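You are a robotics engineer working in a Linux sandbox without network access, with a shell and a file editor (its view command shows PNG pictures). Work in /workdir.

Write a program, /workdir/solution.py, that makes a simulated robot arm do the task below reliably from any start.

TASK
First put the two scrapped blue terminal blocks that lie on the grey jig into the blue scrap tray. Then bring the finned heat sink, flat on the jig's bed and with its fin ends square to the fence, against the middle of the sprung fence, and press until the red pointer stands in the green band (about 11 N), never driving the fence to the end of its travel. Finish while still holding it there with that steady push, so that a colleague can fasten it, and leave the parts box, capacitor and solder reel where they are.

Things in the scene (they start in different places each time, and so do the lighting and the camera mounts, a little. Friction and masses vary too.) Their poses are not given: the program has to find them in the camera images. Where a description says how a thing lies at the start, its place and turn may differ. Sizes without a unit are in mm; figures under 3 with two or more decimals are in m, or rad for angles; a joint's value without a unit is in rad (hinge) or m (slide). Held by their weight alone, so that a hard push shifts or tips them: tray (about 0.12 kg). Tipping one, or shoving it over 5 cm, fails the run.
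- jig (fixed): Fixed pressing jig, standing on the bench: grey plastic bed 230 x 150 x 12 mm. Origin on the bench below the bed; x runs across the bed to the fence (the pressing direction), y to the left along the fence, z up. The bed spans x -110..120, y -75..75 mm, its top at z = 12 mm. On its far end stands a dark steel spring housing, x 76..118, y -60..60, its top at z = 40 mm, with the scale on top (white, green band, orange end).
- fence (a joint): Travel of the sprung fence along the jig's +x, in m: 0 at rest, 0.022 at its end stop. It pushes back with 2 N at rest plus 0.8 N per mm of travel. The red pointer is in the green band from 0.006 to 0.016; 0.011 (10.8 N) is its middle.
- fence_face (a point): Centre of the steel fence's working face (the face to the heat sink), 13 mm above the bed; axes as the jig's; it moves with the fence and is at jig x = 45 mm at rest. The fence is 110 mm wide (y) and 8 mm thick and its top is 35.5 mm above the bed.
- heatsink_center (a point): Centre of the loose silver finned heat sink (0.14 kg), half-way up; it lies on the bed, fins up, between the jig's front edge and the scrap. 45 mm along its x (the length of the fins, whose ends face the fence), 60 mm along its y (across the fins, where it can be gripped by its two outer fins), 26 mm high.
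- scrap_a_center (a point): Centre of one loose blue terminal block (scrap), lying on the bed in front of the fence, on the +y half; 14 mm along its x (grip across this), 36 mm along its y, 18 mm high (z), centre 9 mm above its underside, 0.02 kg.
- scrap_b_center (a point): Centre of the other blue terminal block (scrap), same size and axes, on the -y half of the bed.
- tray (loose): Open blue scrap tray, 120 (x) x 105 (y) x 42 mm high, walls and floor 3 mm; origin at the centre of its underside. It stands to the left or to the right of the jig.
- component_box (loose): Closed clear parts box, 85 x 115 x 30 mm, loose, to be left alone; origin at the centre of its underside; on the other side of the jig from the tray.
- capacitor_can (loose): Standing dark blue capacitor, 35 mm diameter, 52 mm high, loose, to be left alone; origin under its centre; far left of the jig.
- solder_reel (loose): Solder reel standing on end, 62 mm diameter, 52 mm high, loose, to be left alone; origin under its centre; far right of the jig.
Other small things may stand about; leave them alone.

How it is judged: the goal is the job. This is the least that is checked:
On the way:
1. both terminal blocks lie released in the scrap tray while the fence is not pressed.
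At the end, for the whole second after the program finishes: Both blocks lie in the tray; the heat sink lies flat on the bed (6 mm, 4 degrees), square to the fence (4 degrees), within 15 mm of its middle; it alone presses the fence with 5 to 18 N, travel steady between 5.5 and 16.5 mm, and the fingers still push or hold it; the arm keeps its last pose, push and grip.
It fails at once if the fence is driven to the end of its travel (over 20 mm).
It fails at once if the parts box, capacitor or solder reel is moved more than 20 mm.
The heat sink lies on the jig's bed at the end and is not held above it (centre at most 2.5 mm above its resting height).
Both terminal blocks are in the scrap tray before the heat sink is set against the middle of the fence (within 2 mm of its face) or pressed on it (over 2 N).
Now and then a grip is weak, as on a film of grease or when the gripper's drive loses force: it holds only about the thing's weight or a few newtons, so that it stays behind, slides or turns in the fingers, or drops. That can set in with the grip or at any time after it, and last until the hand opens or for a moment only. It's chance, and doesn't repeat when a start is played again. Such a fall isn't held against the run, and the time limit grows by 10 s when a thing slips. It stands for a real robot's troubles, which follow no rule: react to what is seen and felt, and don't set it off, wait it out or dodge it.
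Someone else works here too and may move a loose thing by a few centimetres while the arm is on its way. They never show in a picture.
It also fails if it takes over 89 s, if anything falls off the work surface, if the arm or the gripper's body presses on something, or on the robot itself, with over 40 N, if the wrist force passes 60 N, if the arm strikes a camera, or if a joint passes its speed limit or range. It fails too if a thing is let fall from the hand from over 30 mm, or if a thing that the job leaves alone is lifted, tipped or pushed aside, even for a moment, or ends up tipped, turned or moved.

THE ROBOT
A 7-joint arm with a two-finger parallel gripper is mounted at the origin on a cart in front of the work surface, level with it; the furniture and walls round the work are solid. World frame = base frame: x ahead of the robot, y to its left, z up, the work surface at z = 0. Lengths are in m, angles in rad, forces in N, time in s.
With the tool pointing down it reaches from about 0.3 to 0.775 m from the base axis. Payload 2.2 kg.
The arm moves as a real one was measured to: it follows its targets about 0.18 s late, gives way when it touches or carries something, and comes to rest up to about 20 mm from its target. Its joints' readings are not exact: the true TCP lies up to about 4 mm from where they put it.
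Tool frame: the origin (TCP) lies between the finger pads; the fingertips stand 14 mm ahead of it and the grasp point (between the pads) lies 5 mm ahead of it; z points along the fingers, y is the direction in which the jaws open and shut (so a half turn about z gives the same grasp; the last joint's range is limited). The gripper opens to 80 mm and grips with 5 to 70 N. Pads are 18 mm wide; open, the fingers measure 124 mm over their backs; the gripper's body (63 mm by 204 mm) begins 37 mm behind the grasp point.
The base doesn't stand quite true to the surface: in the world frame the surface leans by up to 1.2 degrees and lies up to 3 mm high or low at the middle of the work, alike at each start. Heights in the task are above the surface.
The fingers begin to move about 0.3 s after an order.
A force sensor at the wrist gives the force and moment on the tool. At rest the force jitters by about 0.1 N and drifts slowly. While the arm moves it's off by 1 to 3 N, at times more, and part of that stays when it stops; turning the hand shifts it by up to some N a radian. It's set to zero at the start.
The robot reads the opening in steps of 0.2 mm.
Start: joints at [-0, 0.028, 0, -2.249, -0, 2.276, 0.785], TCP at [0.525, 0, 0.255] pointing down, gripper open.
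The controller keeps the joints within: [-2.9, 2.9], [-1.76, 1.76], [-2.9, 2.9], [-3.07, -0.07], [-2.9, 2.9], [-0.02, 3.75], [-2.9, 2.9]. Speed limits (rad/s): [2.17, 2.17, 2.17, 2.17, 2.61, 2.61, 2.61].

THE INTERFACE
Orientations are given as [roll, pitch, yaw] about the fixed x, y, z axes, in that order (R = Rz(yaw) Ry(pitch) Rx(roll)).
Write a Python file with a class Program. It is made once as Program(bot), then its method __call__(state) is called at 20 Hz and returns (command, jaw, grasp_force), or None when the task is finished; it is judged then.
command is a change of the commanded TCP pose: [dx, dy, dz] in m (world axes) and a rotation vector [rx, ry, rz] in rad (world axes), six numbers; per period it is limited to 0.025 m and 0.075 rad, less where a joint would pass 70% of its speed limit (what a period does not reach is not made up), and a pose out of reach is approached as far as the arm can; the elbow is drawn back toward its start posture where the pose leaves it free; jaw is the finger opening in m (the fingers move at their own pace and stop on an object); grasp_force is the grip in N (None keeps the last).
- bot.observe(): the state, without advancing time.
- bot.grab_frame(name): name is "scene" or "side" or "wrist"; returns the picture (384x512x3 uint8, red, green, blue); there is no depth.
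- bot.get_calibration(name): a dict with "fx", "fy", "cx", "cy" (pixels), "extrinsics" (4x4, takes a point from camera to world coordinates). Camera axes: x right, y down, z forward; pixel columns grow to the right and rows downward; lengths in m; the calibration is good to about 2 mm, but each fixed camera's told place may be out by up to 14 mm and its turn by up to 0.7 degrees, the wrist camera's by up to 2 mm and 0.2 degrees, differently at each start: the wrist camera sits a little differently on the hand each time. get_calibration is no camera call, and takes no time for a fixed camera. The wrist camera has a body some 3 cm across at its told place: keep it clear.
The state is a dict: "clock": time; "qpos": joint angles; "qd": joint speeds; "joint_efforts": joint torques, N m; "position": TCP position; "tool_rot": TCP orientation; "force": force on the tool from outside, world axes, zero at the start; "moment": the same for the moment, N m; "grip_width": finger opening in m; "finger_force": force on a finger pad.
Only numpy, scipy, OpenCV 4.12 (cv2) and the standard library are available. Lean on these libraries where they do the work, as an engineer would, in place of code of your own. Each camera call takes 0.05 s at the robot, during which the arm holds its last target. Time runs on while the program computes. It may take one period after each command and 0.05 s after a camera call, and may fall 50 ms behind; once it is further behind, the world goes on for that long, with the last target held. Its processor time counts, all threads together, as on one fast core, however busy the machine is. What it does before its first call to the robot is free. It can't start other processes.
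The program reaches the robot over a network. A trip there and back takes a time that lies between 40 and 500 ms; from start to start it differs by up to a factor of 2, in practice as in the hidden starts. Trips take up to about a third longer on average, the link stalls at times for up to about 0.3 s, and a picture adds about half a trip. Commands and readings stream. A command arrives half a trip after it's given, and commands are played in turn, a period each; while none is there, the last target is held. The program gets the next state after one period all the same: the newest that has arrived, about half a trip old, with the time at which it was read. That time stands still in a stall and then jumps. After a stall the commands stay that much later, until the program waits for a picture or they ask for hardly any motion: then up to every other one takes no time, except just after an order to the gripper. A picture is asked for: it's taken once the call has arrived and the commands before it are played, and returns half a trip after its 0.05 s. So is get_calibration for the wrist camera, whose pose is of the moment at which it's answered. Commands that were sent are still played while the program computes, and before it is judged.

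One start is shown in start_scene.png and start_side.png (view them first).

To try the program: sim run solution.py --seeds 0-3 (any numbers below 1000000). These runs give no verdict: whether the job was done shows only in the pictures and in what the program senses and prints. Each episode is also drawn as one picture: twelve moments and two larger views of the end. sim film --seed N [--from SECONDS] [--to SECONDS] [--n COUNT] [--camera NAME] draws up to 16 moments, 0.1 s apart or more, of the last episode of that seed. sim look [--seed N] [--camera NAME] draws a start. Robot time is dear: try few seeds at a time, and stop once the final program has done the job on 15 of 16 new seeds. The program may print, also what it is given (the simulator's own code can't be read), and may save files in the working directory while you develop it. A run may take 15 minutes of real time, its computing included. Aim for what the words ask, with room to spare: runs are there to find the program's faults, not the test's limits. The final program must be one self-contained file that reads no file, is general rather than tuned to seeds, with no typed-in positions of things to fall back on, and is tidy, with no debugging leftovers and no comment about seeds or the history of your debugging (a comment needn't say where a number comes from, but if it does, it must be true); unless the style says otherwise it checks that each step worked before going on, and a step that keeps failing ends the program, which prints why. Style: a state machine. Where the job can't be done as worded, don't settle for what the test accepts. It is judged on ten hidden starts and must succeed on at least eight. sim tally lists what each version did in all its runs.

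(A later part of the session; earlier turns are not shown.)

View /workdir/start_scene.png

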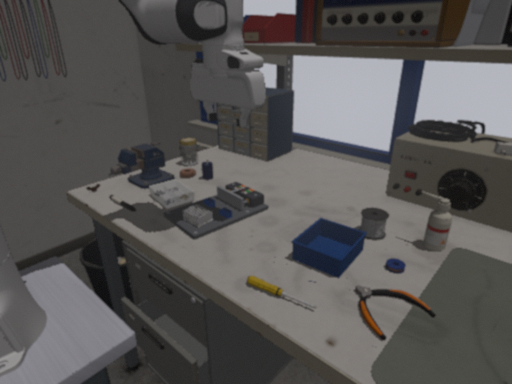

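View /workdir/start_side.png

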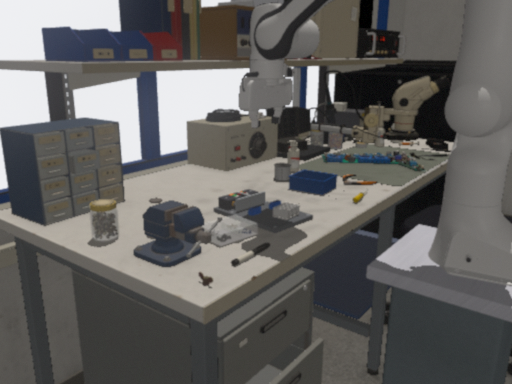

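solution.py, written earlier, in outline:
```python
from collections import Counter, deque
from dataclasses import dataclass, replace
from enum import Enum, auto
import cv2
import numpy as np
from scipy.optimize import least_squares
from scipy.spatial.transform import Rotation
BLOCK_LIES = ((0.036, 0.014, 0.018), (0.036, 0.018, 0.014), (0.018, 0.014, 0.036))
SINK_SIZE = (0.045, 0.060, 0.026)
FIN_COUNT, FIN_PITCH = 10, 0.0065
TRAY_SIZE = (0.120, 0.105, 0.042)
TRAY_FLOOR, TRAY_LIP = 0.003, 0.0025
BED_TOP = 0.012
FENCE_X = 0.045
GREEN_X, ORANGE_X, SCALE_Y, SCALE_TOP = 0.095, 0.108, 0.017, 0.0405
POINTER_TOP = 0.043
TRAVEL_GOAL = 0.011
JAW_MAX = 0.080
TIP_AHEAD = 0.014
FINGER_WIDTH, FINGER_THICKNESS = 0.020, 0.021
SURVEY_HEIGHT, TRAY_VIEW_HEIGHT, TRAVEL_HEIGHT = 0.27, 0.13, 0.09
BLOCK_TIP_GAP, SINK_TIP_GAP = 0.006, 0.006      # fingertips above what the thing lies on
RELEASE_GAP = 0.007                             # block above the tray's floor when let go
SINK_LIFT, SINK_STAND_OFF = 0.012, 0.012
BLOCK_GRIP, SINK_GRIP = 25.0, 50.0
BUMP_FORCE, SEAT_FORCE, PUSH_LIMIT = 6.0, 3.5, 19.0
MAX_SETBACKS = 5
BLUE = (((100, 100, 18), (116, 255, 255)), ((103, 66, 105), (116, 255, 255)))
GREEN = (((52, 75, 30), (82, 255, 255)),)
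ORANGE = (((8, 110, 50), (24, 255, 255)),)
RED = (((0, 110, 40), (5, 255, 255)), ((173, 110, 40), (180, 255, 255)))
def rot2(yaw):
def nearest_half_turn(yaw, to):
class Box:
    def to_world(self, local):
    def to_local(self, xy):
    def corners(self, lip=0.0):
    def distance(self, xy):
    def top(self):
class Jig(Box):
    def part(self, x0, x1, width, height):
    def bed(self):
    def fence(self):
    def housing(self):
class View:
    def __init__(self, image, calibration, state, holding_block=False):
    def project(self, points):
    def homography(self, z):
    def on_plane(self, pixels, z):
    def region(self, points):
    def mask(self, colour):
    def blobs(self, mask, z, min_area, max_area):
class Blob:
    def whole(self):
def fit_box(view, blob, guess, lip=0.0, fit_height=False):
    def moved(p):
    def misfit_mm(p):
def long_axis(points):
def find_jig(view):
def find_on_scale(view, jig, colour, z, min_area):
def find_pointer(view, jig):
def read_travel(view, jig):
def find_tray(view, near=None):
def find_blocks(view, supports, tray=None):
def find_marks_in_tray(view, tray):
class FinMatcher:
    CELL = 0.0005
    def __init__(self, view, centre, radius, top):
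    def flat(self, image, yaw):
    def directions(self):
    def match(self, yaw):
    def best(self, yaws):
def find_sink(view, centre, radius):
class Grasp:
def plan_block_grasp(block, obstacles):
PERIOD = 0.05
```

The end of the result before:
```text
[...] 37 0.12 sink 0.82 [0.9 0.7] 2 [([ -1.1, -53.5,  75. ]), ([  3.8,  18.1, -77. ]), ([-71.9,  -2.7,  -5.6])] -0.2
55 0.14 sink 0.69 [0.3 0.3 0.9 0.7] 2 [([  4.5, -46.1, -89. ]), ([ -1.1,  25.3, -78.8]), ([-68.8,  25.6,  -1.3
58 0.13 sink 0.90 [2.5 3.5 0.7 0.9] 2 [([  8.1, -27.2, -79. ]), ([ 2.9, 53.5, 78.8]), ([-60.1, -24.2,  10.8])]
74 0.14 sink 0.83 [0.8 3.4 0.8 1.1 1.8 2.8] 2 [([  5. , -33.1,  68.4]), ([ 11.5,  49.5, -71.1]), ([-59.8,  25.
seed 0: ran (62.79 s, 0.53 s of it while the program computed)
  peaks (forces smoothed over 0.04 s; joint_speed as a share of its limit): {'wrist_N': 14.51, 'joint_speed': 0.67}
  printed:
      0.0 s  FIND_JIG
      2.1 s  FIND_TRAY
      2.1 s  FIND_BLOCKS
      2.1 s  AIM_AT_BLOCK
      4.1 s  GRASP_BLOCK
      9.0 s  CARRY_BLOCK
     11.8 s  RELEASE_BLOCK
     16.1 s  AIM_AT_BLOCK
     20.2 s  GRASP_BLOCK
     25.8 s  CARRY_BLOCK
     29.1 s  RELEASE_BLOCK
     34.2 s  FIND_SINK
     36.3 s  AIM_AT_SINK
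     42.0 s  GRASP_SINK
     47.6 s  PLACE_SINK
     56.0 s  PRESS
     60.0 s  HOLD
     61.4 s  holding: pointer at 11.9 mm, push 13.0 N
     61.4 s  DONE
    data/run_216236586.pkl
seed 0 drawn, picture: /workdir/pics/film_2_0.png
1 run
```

View /workdir/pics/film_2_0.png

```bash
cd /workdir; cat > an.py <<'E'
import sys,pickle
from solution import *
np.set_printoptions(precision=1,suppress=True,linewidth=190,floatmode='fixed')
L,F=pickle.load(open(sys.argv[1],'rb'))
if len(sys.argv)>2:
  for cur,s,g,tr,sp in [l for l in L if float(sys.argv[2])<=l[1]['clock']<=float(sys.argv[3])][::int(sys.argv[4])]:
    r=(pointing_down(g[3])*Rotation.from_euler('xyz',s['tool_rot']).inv()).as_rotvec()
    print(f"{s['clock']:.2f} {cur[:7]}",g[:3]*1e3,'e',(s['position']-g[:3])*1e3,-r*57.3,'F',s['force'],f"{s['grip_width']*1e3:.1f} {s['finger_force']:.0f}")
else:
  O=[]
  for cur,im,M,eye,free,s,B in F:
    im=im.copy();im[free==0]//=2
    cv2.putText(im,f"{cur} {s['clock']:.1f}",(5,20),0,.7,(255,0,255),2);O.append(im[...,::-1])
  while len(O)%4:O.append(O[0]*0)
  m=np.vstack([np.hstack(O[k:k+4]) for k in range(0,len(O),4)]);cv2.imwrite('m.png',cv2.resize(m,None,fx=.75,fy=.75,interpolation=cv2.INTER_AREA))
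E
python3 an.py data/run_216236586.pkl; python3 an.py data/run_216236586.pkl 3.5 16 4;python3 an.py data/run_216236586.pkl 42 62 4
```

View /workdir/m.png

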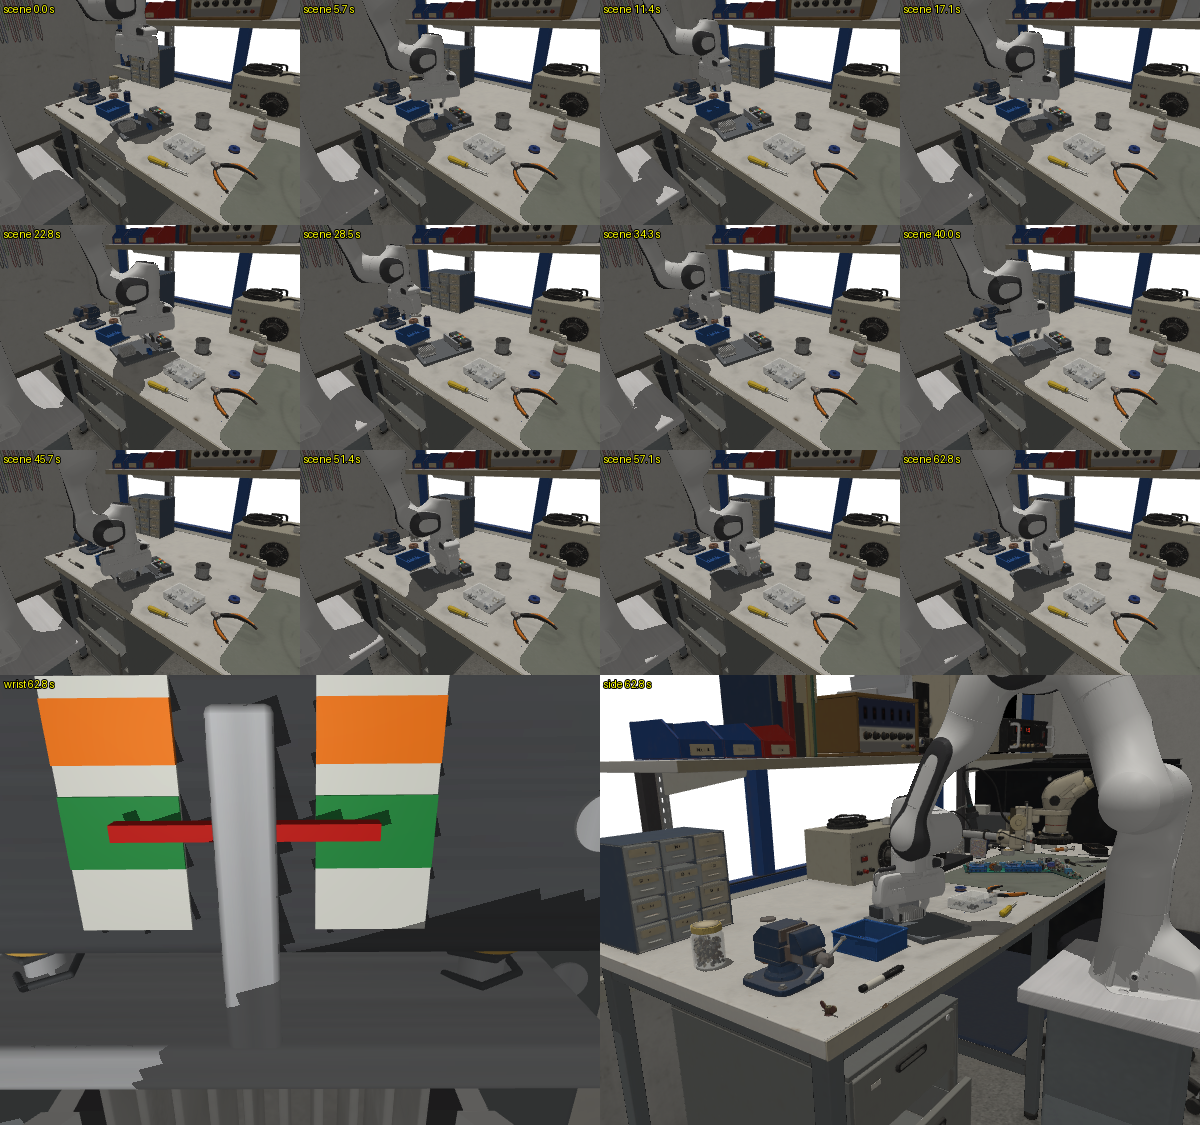

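```text
3.50 AIM_AT_ [512.3   3.8  80.0] e [-0.8  3.3  1.4] [ 0.7  0.8 -2.0] F [-5.0 -0.3 -1.5] 30.0 0
3.69 AIM_AT_ [512.3   3.8  80.0] e [-1.6  4.3 -4.5] [ 0.6  0.6 -0.2] F [-5.0 -1.3  0.1] 30.0 0
3.90 GRASP_B [512.4   4.2  80.0] e [-0.5  3.8 -3.9] [ 0.6  0.3 -0.1] F [-5.0 -1.3 -0.4] 30.0 0
4.32 GRASP_B [513.5   6.0  80.0] e [-0.8 -1.7 -3.7] [ 0.4  0.0 -0.9] F [-5.0 -0.7 -0.4] 30.0 0
4.51 GRASP_B [513.5   6.0  80.0] e [ 1.5 -0.7 -1.2] [ 0.3 -0.3 -0.5] F [-4.9 -1.3 -0.3] 30.0 0
4.72 GRASP_B [513.5   6.0  80.0] e [3.6 1.6 1.8] [ 0.2 -0.7 -0.2] F [-5.2 -1.1 -0.1] 30.0 0
4.92 GRASP_B [513.5   6.0  80.0] e [3.7 1.4 2.2] [ 0.1 -0.7 -0.1] F [-5.1 -1.1 -0.3] 30.0 0
5.12 GRASP_B [513.5   6.0  80.0] e [3.7 0.5 2.1] [ 0.0 -0.7 -0.2] F [-5.4 -1.2 -0.4] 30.0 0
5.32 GRASP_B [513.5   6.0  80.0] e [ 3.7 -0.1  2.1] [-0.1 -0.7 -0.1] F [-5.2 -1.3 -0.5] 30.0 0
5.52 GRASP_B [513.5   6.0  80.0] e [ 3.4 -0.4  1.9] [-0.1 -0.6 -0.0] F [-5.3 -1.5 -0.1] 30.0 0
5.72 GRASP_B [513.5   6.0  80.0] e [ 2.4 -0.5  1.5] [-0.2 -0.4  0.1] F [-4.9 -1.5 -0.2] 30.0 0
5.92 GRASP_B [513.5   6.0  80.0] e [ 1.7 -0.5  1.1] [-0.2 -0.2  0.1] F [-4.8 -1.3 -0.2] 30.0 0
6.12 GRASP_B [513.5   6.0  79.1] e [ 1.2 -0.6  1.8] [-0.3 -0.0  0.2] F [-5.0 -1.0 -0.4] 30.0 0
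6.31 GRASP_B [513.5   6.0  73.0] e [ 0.8 -0.7  7.6] [-0.3  0.0  0.2] F [-5.0 -1.1 -0.5] 30.0 0
6.51 GRASP_B [513.5   6.0  63.1] e [-0.3 -1.8 16.8] [-0.3  0.1  0.1] F [-5.5 -1.3  0.0] 30.0 0
6.71 GRASP_B [513.5   6.0  51.7] e [-2.9 -3.4 22.8] [-0.4  0.6 -0.1] F [-4.5 -0.9  0.4] 30.0 0
6.92 GRASP_B [513.5   6.0  41.2] e [-4.4 -2.9 22.1] [-0.3  0.7 -0.0] F [-5.6 -1.0  0.6] 30.0 0
7.12 GRASP_B [513.5   6.0  33.9] e [-5.8 -1.8 17.0] [-0.2  0.4  0.0] F [-5.3 -0.7  0.2] 30.0 0
7.32 GRASP_B [513.5   6.0  32.0] e [-6.8 -0.7  9.2] [-0.0  0.2 -0.1] F [-4.9 -1.3 -0.3] 30.0 0
7.52 GRASP_B [513.5   6.0  32.0] e [-5.2 -0.1  4.3] [ 0.0  0.1 -0.1] F [-4.8 -1.2 -0.3] 30.0 0
7.71 GRASP_B [513.5   6.0  32.0] e [-2.1  0.1  3.8] [ 0.0 -0.0 -0.2] F [-4.9 -0.8 -0.3] 30.0 0
7.92 GRASP_B [513.5   6.0  32.0] e [0.3 0.2 3.7] [ 0.0 -0.2 -0.2] F [-4.8 -0.6  0.0] 30.0 0
8.11 GRASP_B [513.5   6.0  32.0] e [0.9 0.2 2.6] [ 0.0 -0.2 -0.2] F [-4.8 -1.0  0.0] 30.0 0
8.31 GRASP_B [513.5   6.0  32.0] e [0.7 0.2 1.1] [-0.0 -0.0 -0.1] F [-5.2 -1.2  0.2] 30.0 0
8.52 GRASP_B [513.5   6.0  32.0] e [0.5 0.2 0.4] [-0.0  0.0 -0.1] F [-5.3 -1.2  0.6] 30.0 0
8.71 GRASP_B [513.5   6.0  32.0] e [0.5 0.2 0.3] [-0.0  0.0 -0.1] F [-5.1 -1.4  0.3] 25.9 0
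8.92 GRASP_B [513.5   6.0  32.0] e [ 0.3  0.1 -0.1] [-0.0  0.1 -0.2] F [-5.2 -1.2  0.8] 13.8 25
9.12 CARRY_B [513.5   6.0  38.0] e [ 0.3  0.1 -6.1] [-0.0  0.1 -0.2] F [-5.2 -1.2  0.6] 13.8 25
9.31 CARRY_B [513.5   6.0  58.1] e [  0.4   0.1 -26.2] [-0.0  0.1 -0.2] F [-5.0 -1.3 -0.1] 13.8 25
9.45 CARRY_B [513.5   6.0  79.8] e [  0.7   0.1 -47.3] [ 0.0  0.0 -0.3] F [-5.4 -1.1 -0.6] 13.8 25
9.72 CARRY_B [513.5   6.0  90.0] e [  6.1  -0.3 -38.1] [-0.1 -0.5 -0.3] F [-5.6 -1.4 -1.3] 13.8 25
9.91 CARRY_B [513.9  16.2  93.0] e [  8.9 -11.0 -18.2] [-0.2 -0.5  4.1] F [-5.0 -0.9 -0.1] 13.8 25
10.12 CARRY_B [514.9  41.5 100.4] e [  5.4 -35.1 -14.8] [ 0.0 -0.5 13.6] F [-4.5 -1.4 -0.5] 13.8 25
10.32 CARRY_B [516.2  74.4 110.0] e [  2.5 -54.9 -22.0] [ 0.1 -0.4 21.0] F [-4.6 -2.3 -0.6] 13.8 25
10.51 CARRY_B [517.6 107.3 119.6] e [  1.0 -58.7 -23.6] [-0.0 -0.6 24.0] F [-3.6 -1.4 -0.1] 13.8 25
10.71 CARRY_B [518.6 132.6 127.0] e [  0.4 -47.9 -18.2] [-0.1 -0.8 21.2] F [-2.1 -0.7  0.8] 13.8 25
10.91 CARRY_B [519.0 142.7 130.0] e [  0.4 -25.6 -10.4] [-0.1 -0.8 12.8] F [-0.1 -0.2 -0.4] 13.8 25
11.12 CARRY_B [519.0 142.7 130.0] e [ 0.9 -2.8 -3.5] [-0.0 -0.7  3.8] F [-0.7 -0.0 -0.6] 13.8 25
11.32 CARRY_B [519.0 142.7 130.0] e [ 1.4  2.3 -1.3] [ 0.0 -0.5  0.9] F [-0.3 -0.1 -0.4] 13.8 25
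11.50 CARRY_B [519.0 142.7 130.0] e [ 1.4  0.2 -1.4] [-0.0 -0.3  0.5] F [ 0.1  0.0 -1.0] 13.8 25
11.96 RELEASE [516.8 143.5 115.9] e [ 2.9 -2.4 12.2] [-0.1  0.0 -0.0] F [ 0.7  0.1 -0.6] 13.8 25
12.15 RELEASE [513.4 144.7  94.2] e [ 3.2 -4.1 29.8] [-0.3  0.6 -0.5] F [ 1.2 -0.2  0.1] 13.8 25
12.36 RELEASE [512.7 144.9  89.0] e [-4.6 -2.6 14.8] [-0.6  1.8 -0.1] F [ 0.4  0.7 -0.6] 13.8 25
12.56 RELEASE [512.7 144.9  81.6] e [-7.0 -0.4  3.9] [-0.6  1.7  0.6] F [-0.0  0.9 -1.0] 13.8 25
12.76 RELEASE [512.7 144.9  69.7] e [-4.0 -0.8 12.1] [-0.3  0.8  0.5] F [-0.1  0.4 -0.1] 13.8 25
12.96 RELEASE [512.7 144.9  56.0] e [ 0.2 -1.7 22.4] [-0.0 -0.3  0.3] F [ 0.4 -0.3  0.6] 13.8 25
13.16 RELEASE [512.7 144.9  43.4] e [ 0.1 -2.0 23.3] [ 0.1 -0.7  0.2] F [0.4 0.1 0.1] 13.8 25
13.36 RELEASE [512.7 144.9  34.7] e [-1.0 -1.6 17.5] [ 0.0 -0.5  0.3] F [ 0.3 -0.0 -0.4] 13.8 25
13.55 RELEASE [512.7 144.9  32.4] e [-0.8 -0.9  8.6] [-0.0 -0.2  0.4] F [-0.1  0.6 -0.5] 13.8 25
13.74 RELEASE [512.7 144.9  32.4] e [ 0.1 -0.4  2.2] [-0.1 -0.0  0.4] F [ 0.2  0.0 -0.5] 13.8 25
13.96 RELEASE [512.7 144.9  32.4] e [1.3 0.1 1.4] [ 0.0 -0.0  0.4] F [-0.4  0.2  0.1] 13.8 25
14.16 RELEASE [512.7 144.9  32.4] e [1.7 0.2 1.6] [ 0.1 -0.1  0.3] F [ 0.0  0.3 -0.3] 13.8 25
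14.36 RELEASE [512.7 144.9  32.4] e [1.7 0.2 1.6] [ 0.1 -0.0  0.3] F [-0.1  0.3 -0.1] 18.6 0
14.55 RELEASE [512.7 144.9  37.3] e [ 1.7  0.3 -3.4] [ 0.1 -0.0  0.3] F [-0.1  0.2  0.1] 27.7 0
14.76 RELEASE [512.7 144.9  66.7] e [  1.7   0.3 -32.8] [ 0.1 -0.0  0.3] F [-0.0  0.2 -0.1] 27.9 0
14.96 RELEASE [512.7 144.9  99.5] e [  4.1   1.1 -57.8] [ 0.2 -0.3  0.3] F [-0.4 -0.0 -1.0] 27.9 0
15.16 RELEASE [512.7 144.9 110.0] e [  8.5   3.1 -36.4] [ 0.4 -0.3  0.2] F [-0.4  0.5 -0.5] 27.9 0
15.35 RELEASE [512.7 144.9 110.0] e [ 8.2  3.6 -5.9] [ 0.5 -0.3 -0.1] F [ 0.7 -0.2  0.4] 27.9 0
15.56 RELEASE [512.7 144.9 110.0] e [ 1.7  1.8 -1.0] [ 0.5 -0.1 -0.3] F [ 0.2 -0.6  0.1] 27.9 0
15.75 RELEASE [512.7 144.9 110.0] e [-3.2  0.4 -4.5] [ 0.3  0.4 -0.4] F [ 0.8  0.1 -0.3] 27.9 0
42.09 GRASP_S [426.4 -32.3  85.4] e [-0.7  2.2  3.8] [-0.1  0.5  0.7] F [-6.2 -2.8 -0.2] 79.9 0
42.29 GRASP_S [426.6 -32.8  68.3] e [-1.7  2.7 20.5] [-0.1  0.5  1.0] F [-6.4 -2.9  0.0] 79.9 0
42.49 GRASP_S [426.6 -32.9  67.0] e [-1.0  1.3 16.7] [-0.1  0.1  0.8] F [-6.6 -3.1  0.5] 79.9 0
42.69 GRASP_S [426.6 -32.9  67.0] e [-2.8 -0.7  5.3] [-0.1  0.1  0.4] F [-5.8 -2.5 -0.3] 79.9 0
42.89 GRASP_S [426.6 -32.9  67.0] e [-3.4 -1.0  2.6] [-0.1  0.2  0.2] F [-6.1 -2.3  0.2] 79.9 0
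43.09 GRASP_S [426.6 -32.9  67.0] e [-2.9 -1.0  2.8] [-0.1  0.1  0.1] F [-6.3 -2.6  0.2] 79.9 0
43.28 GRASP_S [426.6 -32.9  67.0] e [-2.1 -1.1  3.2] [-0.1 -0.0  0.0] F [-6.3 -2.5  0.2] 79.9 0
43.49 GRASP_S [426.6 -32.9  67.0] e [-1.2 -1.1  2.9] [-0.1 -0.1  0.0] F [-6.3 -2.3 -0.0] 79.9 0
43.69 GRASP_S [426.6 -32.9  67.0] e [-0.5 -1.2  1.5] [-0.1 -0.1  0.0] F [-6.4 -2.5  0.1] 79.9 0
43.88 GRASP_S [426.6 -32.9  65.8] e [-0.1 -1.2  1.5] [-0.1 -0.0  0.0] F [-6.3 -2.6 -0.1] 79.9 0
44.09 GRASP_S [426.6 -32.9  60.4] e [ 0.2 -1.2  6.1] [-0.1  0.0 -0.0] F [-6.4 -2.7 -0.1] 79.9 0
44.29 GRASP_S [426.6 -32.9  49.5] e [ 0.2 -1.2 15.5] [-0.1 -0.0 -0.1] F [-6.3 -2.5  0.1] 79.9 0
44.49 GRASP_S [426.6 -32.9  38.6] e [-0.3 -1.0 19.4] [-0.0 -0.1 -0.2] F [-6.0 -2.4 -0.1] 79.9 0
44.69 GRASP_S [426.6 -32.9  32.3] e [-0.8 -0.4 14.1] [ 0.0 -0.1 -0.4] F [-6.3 -2.6 -0.2] 79.9 0
44.89 GRASP_S [426.6 -32.9  32.0] e [-0.7  0.2  3.5] [ 0.1  0.1 -0.4] F [-5.8 -2.6  0.0] 79.9 0
45.09 GRASP_S [426.6 -32.9  32.0] e [ 0.1  0.4 -1.7] [ 0.1  0.2 -0.4] F [-6.4 -3.0 -0.4] 79.9 0
45.28 GRASP_S [426.6 -32.9  32.0] e [ 1.3  0.6 -1.7] [ 0.1  0.1 -0.4] F [-6.3 -2.7 -0.3] 79.9 0
45.48 GRASP_S [426.6 -32.9  32.0] e [ 1.6  0.8 -1.5] [ 0.1  0.1 -0.3] F [-6.5 -2.9 -0.2] 79.9 0
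45.69 GRASP_S [426.6 -32.9  32.0] e [ 1.6  0.8 -1.5] [ 0.1  0.1 -0.3] F [-6.6 -2.9 -0.2] 79.9 0
45.89 GRASP_S [426.6 -32.9  32.0] e [ 1.6  0.8 -1.5] [ 0.1  0.1 -0.3] F [-6.5 -2.8 -0.2] 79.9 0
46.09 GRASP_S [426.6 -32.9  32.0] e [ 1.7  0.8 -1.5] [ 0.1  0.1 -0.3] F [-6.5 -2.9 -0.2] 79.9 0
46.28 GRASP_S [426.6 -32.9  32.0] e [ 1.7  0.8 -1.5] [ 0.1  0.1 -0.3] F [-6.4 -2.8 -0.1] 79.9 0
46.49 GRASP_S [426.6 -32.9  32.0] e [ 1.8  0.8 -1.5] [ 0.1  0.0 -0.3] F [-6.5 -2.8 -0.3] 79.9 0
46.69 GRASP_S [426.6 -32.9  32.0] e [ 1.8  0.8 -1.5] [ 0.1  0.0 -0.3] F [-6.5 -2.8 -0.2] 79.9 0
46.89 GRASP_S [426.6 -32.9  32.0] e [ 1.8  0.7 -1.5] [ 0.1  0.0 -0.3] F [-6.5 -2.8 -0.1] 79.9 0
47.08 GRASP_S [426.6 -32.9  32.0] e [ 1.8  0.5 -1.5] [ 0.1  0.0 -0.4] F [-6.5 -2.7 -0.2] 79.9 0
47.29 GRASP_S [426.6 -32.9  32.0] e [ 1.8  0.3 -1.5] [ 0.1  0.0 -0.4] F [-6.5 -2.7 -0.2] 75.4 0
47.48 GRASP_S [426.6 -32.9  32.0] e [ 1.8  0.2 -1.4] [ 0.0  0.0 -0.4] F [-6.6 -2.5  0.0] 58.8 50
47.69 PLACE_S [426.6 -32.9  33.6] e [ 1.8  0.2 -3.1] [ 0.0  0.0 -0.4] F [-6.3 -2.6 -0.3] 58.8 50
47.88 PLACE_S [426.6 -32.9  40.9] e [  1.8   0.2 -10.3] [ 0.0  0.0 -0.4] F [-6.4 -2.4 -1.5] 58.8 50
48.09 PLACE_S [426.6 -32.9  42.6] e [ 0.5  0.3 -9.7] [ 0.0 -0.1 -0.4] F [-6.3 -2.7 -2.6] 58.8 50
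48.29 PLACE_S [428.0 -33.0  42.6] e [-3.0  0.6 -3.9] [-0.0 -0.4  1.2] F [-6.3 -2.7 -1.8] 58.8 50
48.49 PLACE_S [433.6 -33.5  42.6] e [-9.1  1.0 -0.3] [-0.1 -0.5  7.6] F [-6.1 -2.3 -1.7] 58.8 50
48.69 PLACE_S [442.5 -34.4  42.6] e [-18.1  -1.1   0.3] [-0.3 -0.4 16.1] F [-6.1 -2.7 -1.8] 58.8 50
48.89 PLACE_S [453.6 -35.4  42.6] e [-25.8  -1.6   2.0] [-0.3 -0.2 21.8] F [-5.9 -2.2 -2.2] 58.8 50
49.09 PLACE_S [465.8 -36.6  42.6] e [-28.3   0.1   6.3] [-0.3 -0.2 25.0] F [-5.0 -2.1 -1.4] 58.8 50
49.29 PLACE_S [478.0 -37.8  42.6] e [-28.8   1.0   7.7] [-0.3 -0.3 26.0] F [-3.8 -0.0 -1.0] 58.8 50
49.49 PLACE_S [489.1 -38.8  42.6] e [-27.5   0.9   5.3] [-0.3 -0.2 24.8] F [-3.1 -0.3 -1.4] 58.8 50
49.69 PLACE_S [498.0 -39.7  42.6] e [-24.1   0.6   1.5] [-0.3 -0.1 21.4] F [-1.6 -0.1 -0.8] 58.8 50
49.89 PLACE_S [503.6 -40.2  42.6] e [-18.3   0.1  -1.6] [-0.4  0.1 15.9] F [ 0.3  0.5 -1.8] 58.8 50
50.09 PLACE_S [505.0 -40.4  42.6] e [-10.4  -0.6  -3.1] [-0.4  0.1  8.3] F [ 2.0  0.5 -2.4] 58.8 50
50.29 PLACE_S [505.0 -40.4  42.6] e [-4.3 -1.1 -3.2] [-0.4  0.1  3.1] F [ 1.8 -0.4 -1.9] 58.8 50
50.49 PLACE_S [505.0 -40.4  42.6] e [-1.8 -0.8 -2.4] [-0.3  0.0  1.7] F [ 1.3 -0.2 -2.0] 58.8 50
50.68 PLACE_S [505.0 -40.4  42.6] e [-0.8 -0.4 -1.9] [-0.3 -0.0  1.1] F [ 1.5 -0.0 -1.8] 58.8 50
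50.89 PLACE_S [505.0 -40.4  42.6] e [-0.0  0.5 -1.9] [ 0.0 -0.1  0.6] F [ 1.3 -0.3 -2.0] 58.8 50
51.09 PLACE_S [505.0 -40.4  42.6] e [ 0.5  0.5 -2.0] [ 0.2 -0.1  0.2] F [ 1.5 -0.7 -2.1] 58.8 50
51.29 PLACE_S [505.0 -40.4  42.6] e [ 0.7  0.5 -2.2] [ 0.2 -0.0  0.1] F [ 1.4 -0.4 -1.6] 58.8 50
51.49 PLACE_S [505.0 -40.4  42.6] e [ 0.9  0.2 -2.4] [ 0.2  0.0 -0.1] F [ 1.6 -0.3 -1.9] 58.8 50
51.69 PLACE_S [505.0 -40.4  42.6] e [ 1.0  0.0 -2.5] [ 0.1  0.1 -0.1] F [ 1.6 -0.5 -1.7] 58.8 50
51.88 PLACE_S [505.0 -40.4  42.6] e [ 1.0 -0.1 -2.7] [ 0.0  0.1 -0.1] F [ 1.7 -0.5 -1.9] 58.8 50
52.09 PLACE_S [505.0 -40.4  42.6] e [ 1.0 -0.2 -2.9] [-0.0  0.2 -0.1] F [ 1.5 -0.6 -2.1] 58.8 50
52.58 PLACE_S [505.2 -37.5  37.6] e [ 1.5 -3.2  3.3] [ 0.0  0.1 -0.0] F [ 1.6 -0.9 -2.0] 58.8 50
52.77 PLACE_S [505.2 -37.5  37.6] e [1.7 0.1 3.1] [0.2 0.1 0.1] F [ 2.1 -0.2 -2.2] 58.8 50
52.98 PLACE_S [505.2 -37.5  37.6] e [1.8 3.2 2.9] [0.2 0.1 0.2] F [ 1.7 -0.5 -1.6] 58.8 50
53.17 PLACE_S [505.2 -37.5  37.6] e [1.7 2.1 2.8] [0.2 0.2 0.1] F [ 2.0 -0.4 -1.2] 58.8 50
53.38 PLACE_S [505.2 -37.5  37.6] e [1.5 0.2 2.7] [0.2 0.2 0.0] F [ 1.8 -0.2 -1.9] 58.8 50
53.58 PLACE_S [505.2 -37.5  37.6] e [ 1.4 -0.6  2.6] [ 0.1  0.2 -0.0] F [ 1.7 -0.3 -1.7] 58.8 50
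53.77 PLACE_S [505.2 -37.5  37.6] e [ 1.3 -0.5  2.5] [ 0.1  0.2 -0.0] F [ 1.6 -0.4 -1.7] 58.8 50
53.97 PLACE_S [505.2 -37.5  37.6] e [ 1.3 -0.2  2.4] [ 0.1  0.3 -0.0] F [ 1.8 -0.5 -1.8] 58.8 50
54.17 PLACE_S [505.2 -37.5  37.6] e [ 0.9 -0.0  2.0] [ 0.1  0.2 -0.0] F [ 1.7 -0.7 -1.5] 58.8 50
54.37 PLACE_S [505.2 -37.5  37.6] e [0.2 0.1 1.5] [ 0.0  0.1 -0.0] F [ 1.7 -0.3 -1.5] 58.8 50
54.58 PLACE_S [505.2 -37.5  37.1] e [-0.3  0.1  1.4] [ 0.0  0.0 -0.0] F [ 1.7 -0.4 -1.3] 58.8 50
54.77 PLACE_S [505.2 -37.5  35.3] e [-0.5 -0.0  2.7] [ 0.0 -0.0 -0.0] F [ 1.8 -0.3 -1.4] 58.8 50
54.98 PLACE_S [505.2 -37.5  32.6] e [-0.7 -0.6  4.0] [-0.0 -0.0 -0.0] F [ 1.4 -0.1 -1.5] 58.8 50
55.17 PLACE_S [505.2 -37.5  29.8] e [-1.4 -1.8  4.4] [-0.0 -0.0 -0.0] F [ 1.7 -0.5 -1.8] 58.8 50
55.38 PLACE_S [505.2 -37.5  27.3] e [-2.1 -1.8  3.8] [-0.0 -0.0  0.1] F [ 1.9 -0.3 -1.5] 58.8 50
55.58 PLACE_S [505.2 -37.5  25.8] e [-1.8 -1.4  4.5] [-0.1 -0.1  0.2] F [ 1.6 -0.8  0.3] 58.8 50
55.77 PLACE_S [505.2 -37.5  25.6] e [-1.6 -1.1  4.7] [-0.1 -0.2  0.2] F [ 1.3 -1.0  1.6] 58.8 50
55.97 PRESS [503.7 -38.5  30.2] e [-0.0  0.0  0.0] [-0.1 -0.2  0.2] F [ 1.1 -1.3  2.1] 58.8 50
56.17 PRESS [504.6 -38.7  30.2] e [-0.9  0.2 -0.0] [-0.1 -0.2  0.2] F [1.0 0.1 3.0] 58.8 50
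56.38 PRESS [506.3 -39.2  30.2] e [-2.6  0.6 -0.0] [-0.1 -0.2  0.3] F [0.8 0.0 3.6] 58.8 50
56.56 PRESS [508.8 -39.8  30.2] e [-5.0  1.1  0.0] [-0.1 -0.2  0.3] F [ 1.8 -0.1  1.4] 58.8 50
56.77 PRESS [511.6 -40.6  30.2] e [-7.5  1.3  0.1] [-0.1 -0.2  0.3] F [ 1.4 -0.4  0.4] 58.8 50
56.98 PRESS [514.7 -41.4  30.2] e [-8.0  0.8  0.1] [-0.1 -0.4  0.3] F [ 0.8 -0.4  0.7] 58.8 50
57.17 PRESS [517.7 -42.1  30.2] e [-7.6  0.5 -0.0] [-0.1 -0.3  0.3] F [-1.5  0.1  3.7] 58.8 50
57.37 PRESS [520.4 -42.8  30.2] e [-9.7  1.1 -0.0] [0.0 0.2 0.3] F [-2.3 -0.2  1.8] 58.8 50
57.58 PRESS [522.5 -43.4  30.2] e [-10.1   1.2   0.0] [0.1 0.5 0.2] F [-3.3  0.2  2.8] 58.8 50
57.77 PRESS [523.9 -43.7  30.2] e [-9.8  1.2 -0.0] [0.1 0.6 0.2] F [-5.0  0.4  3.8] 58.8 50
57.97 PRESS [524.2 -43.8  30.2] e [-8.9  1.1 -0.0] [0.1 0.7 0.2] F [-5.9  0.7  3.6] 58.8 50
58.17 PRESS [524.2 -43.8  30.2] e [-7.6  0.8 -0.0] [0.1 0.7 0.2] F [-7.3  0.7  3.8] 58.8 50
58.38 PRESS [524.2 -43.8  30.2] e [-6.4  0.6 -0.0] [0.1 0.7 0.1] F [-8.2  0.8  4.4] 58.8 50
58.58 PRESS [524.2 -43.8  30.2] e [-5.4  0.4 -0.0] [0.0 0.6 0.1] F [-8.9  0.9  4.5] 58.8 50
58.77 PRESS [524.2 -43.8  30.2] e [-4.5  0.3 -0.0] [0.0 0.6 0.1] F [-9.7  0.9  4.5] 58.8 50
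58.98 PRESS [524.2 -43.8  30.2] e [-3.8  0.2 -0.0] [0.0 0.5 0.1] F [-10.4   1.1   4.5] 58.8 50
59.17 PRESS [524.2 -43.8  30.2] e [-3.2  0.2 -0.0] [0.0 0.5 0.1] F [-10.8   1.1   4.5] 58.8 50
59.38 PRESS [524.2 -43.8  30.2] e [-2.7  0.1  0.0] [0.0 0.4 0.1] F [-11.0   1.1   4.4] 58.8 50
59.58 PRESS [524.2 -43.8  30.2] e [-2.2  0.1  0.0] [0.0 0.4 0.1] F [-11.4   1.0   4.2] 58.8 50
59.77 HOLD [524.2 -43.8  30.2] e [-1.9  0.0  0.0] [0.0 0.4 0.1] F [-11.6   1.0   4.1] 58.8 50
60.22 HOLD [524.2 -43.8  30.2] e [-1.6  0.0  0.0] [0.0 0.4 0.1] F [-11.7   0.9   4.1] 58.8 50
60.42 HOLD [524.2 -43.8  30.2] e [-1.6  0.0  0.0] [0.0 0.4 0.1] F [-11.8   0.8   4.1] 58.8 50
60.82 HOLD [524.2 -43.8  30.2] e [-1.6  0.0  0.0] [0.0 0.4 0.1] F [-11.8   0.9   4.3] 58.8 50
61.02 HOLD [524.2 -43.8  30.2] e [-1.6  0.0  0.0] [0.0 0.4 0.1] F [-11.7   0.8   4.3] 58.8 50
61.22 DONE [524.2 -43.8  30.2] e [-1.5  0.0  0.0] [0.0 0.4 0.1] F [-11.7   0.9   4.1] 58.8 50
```

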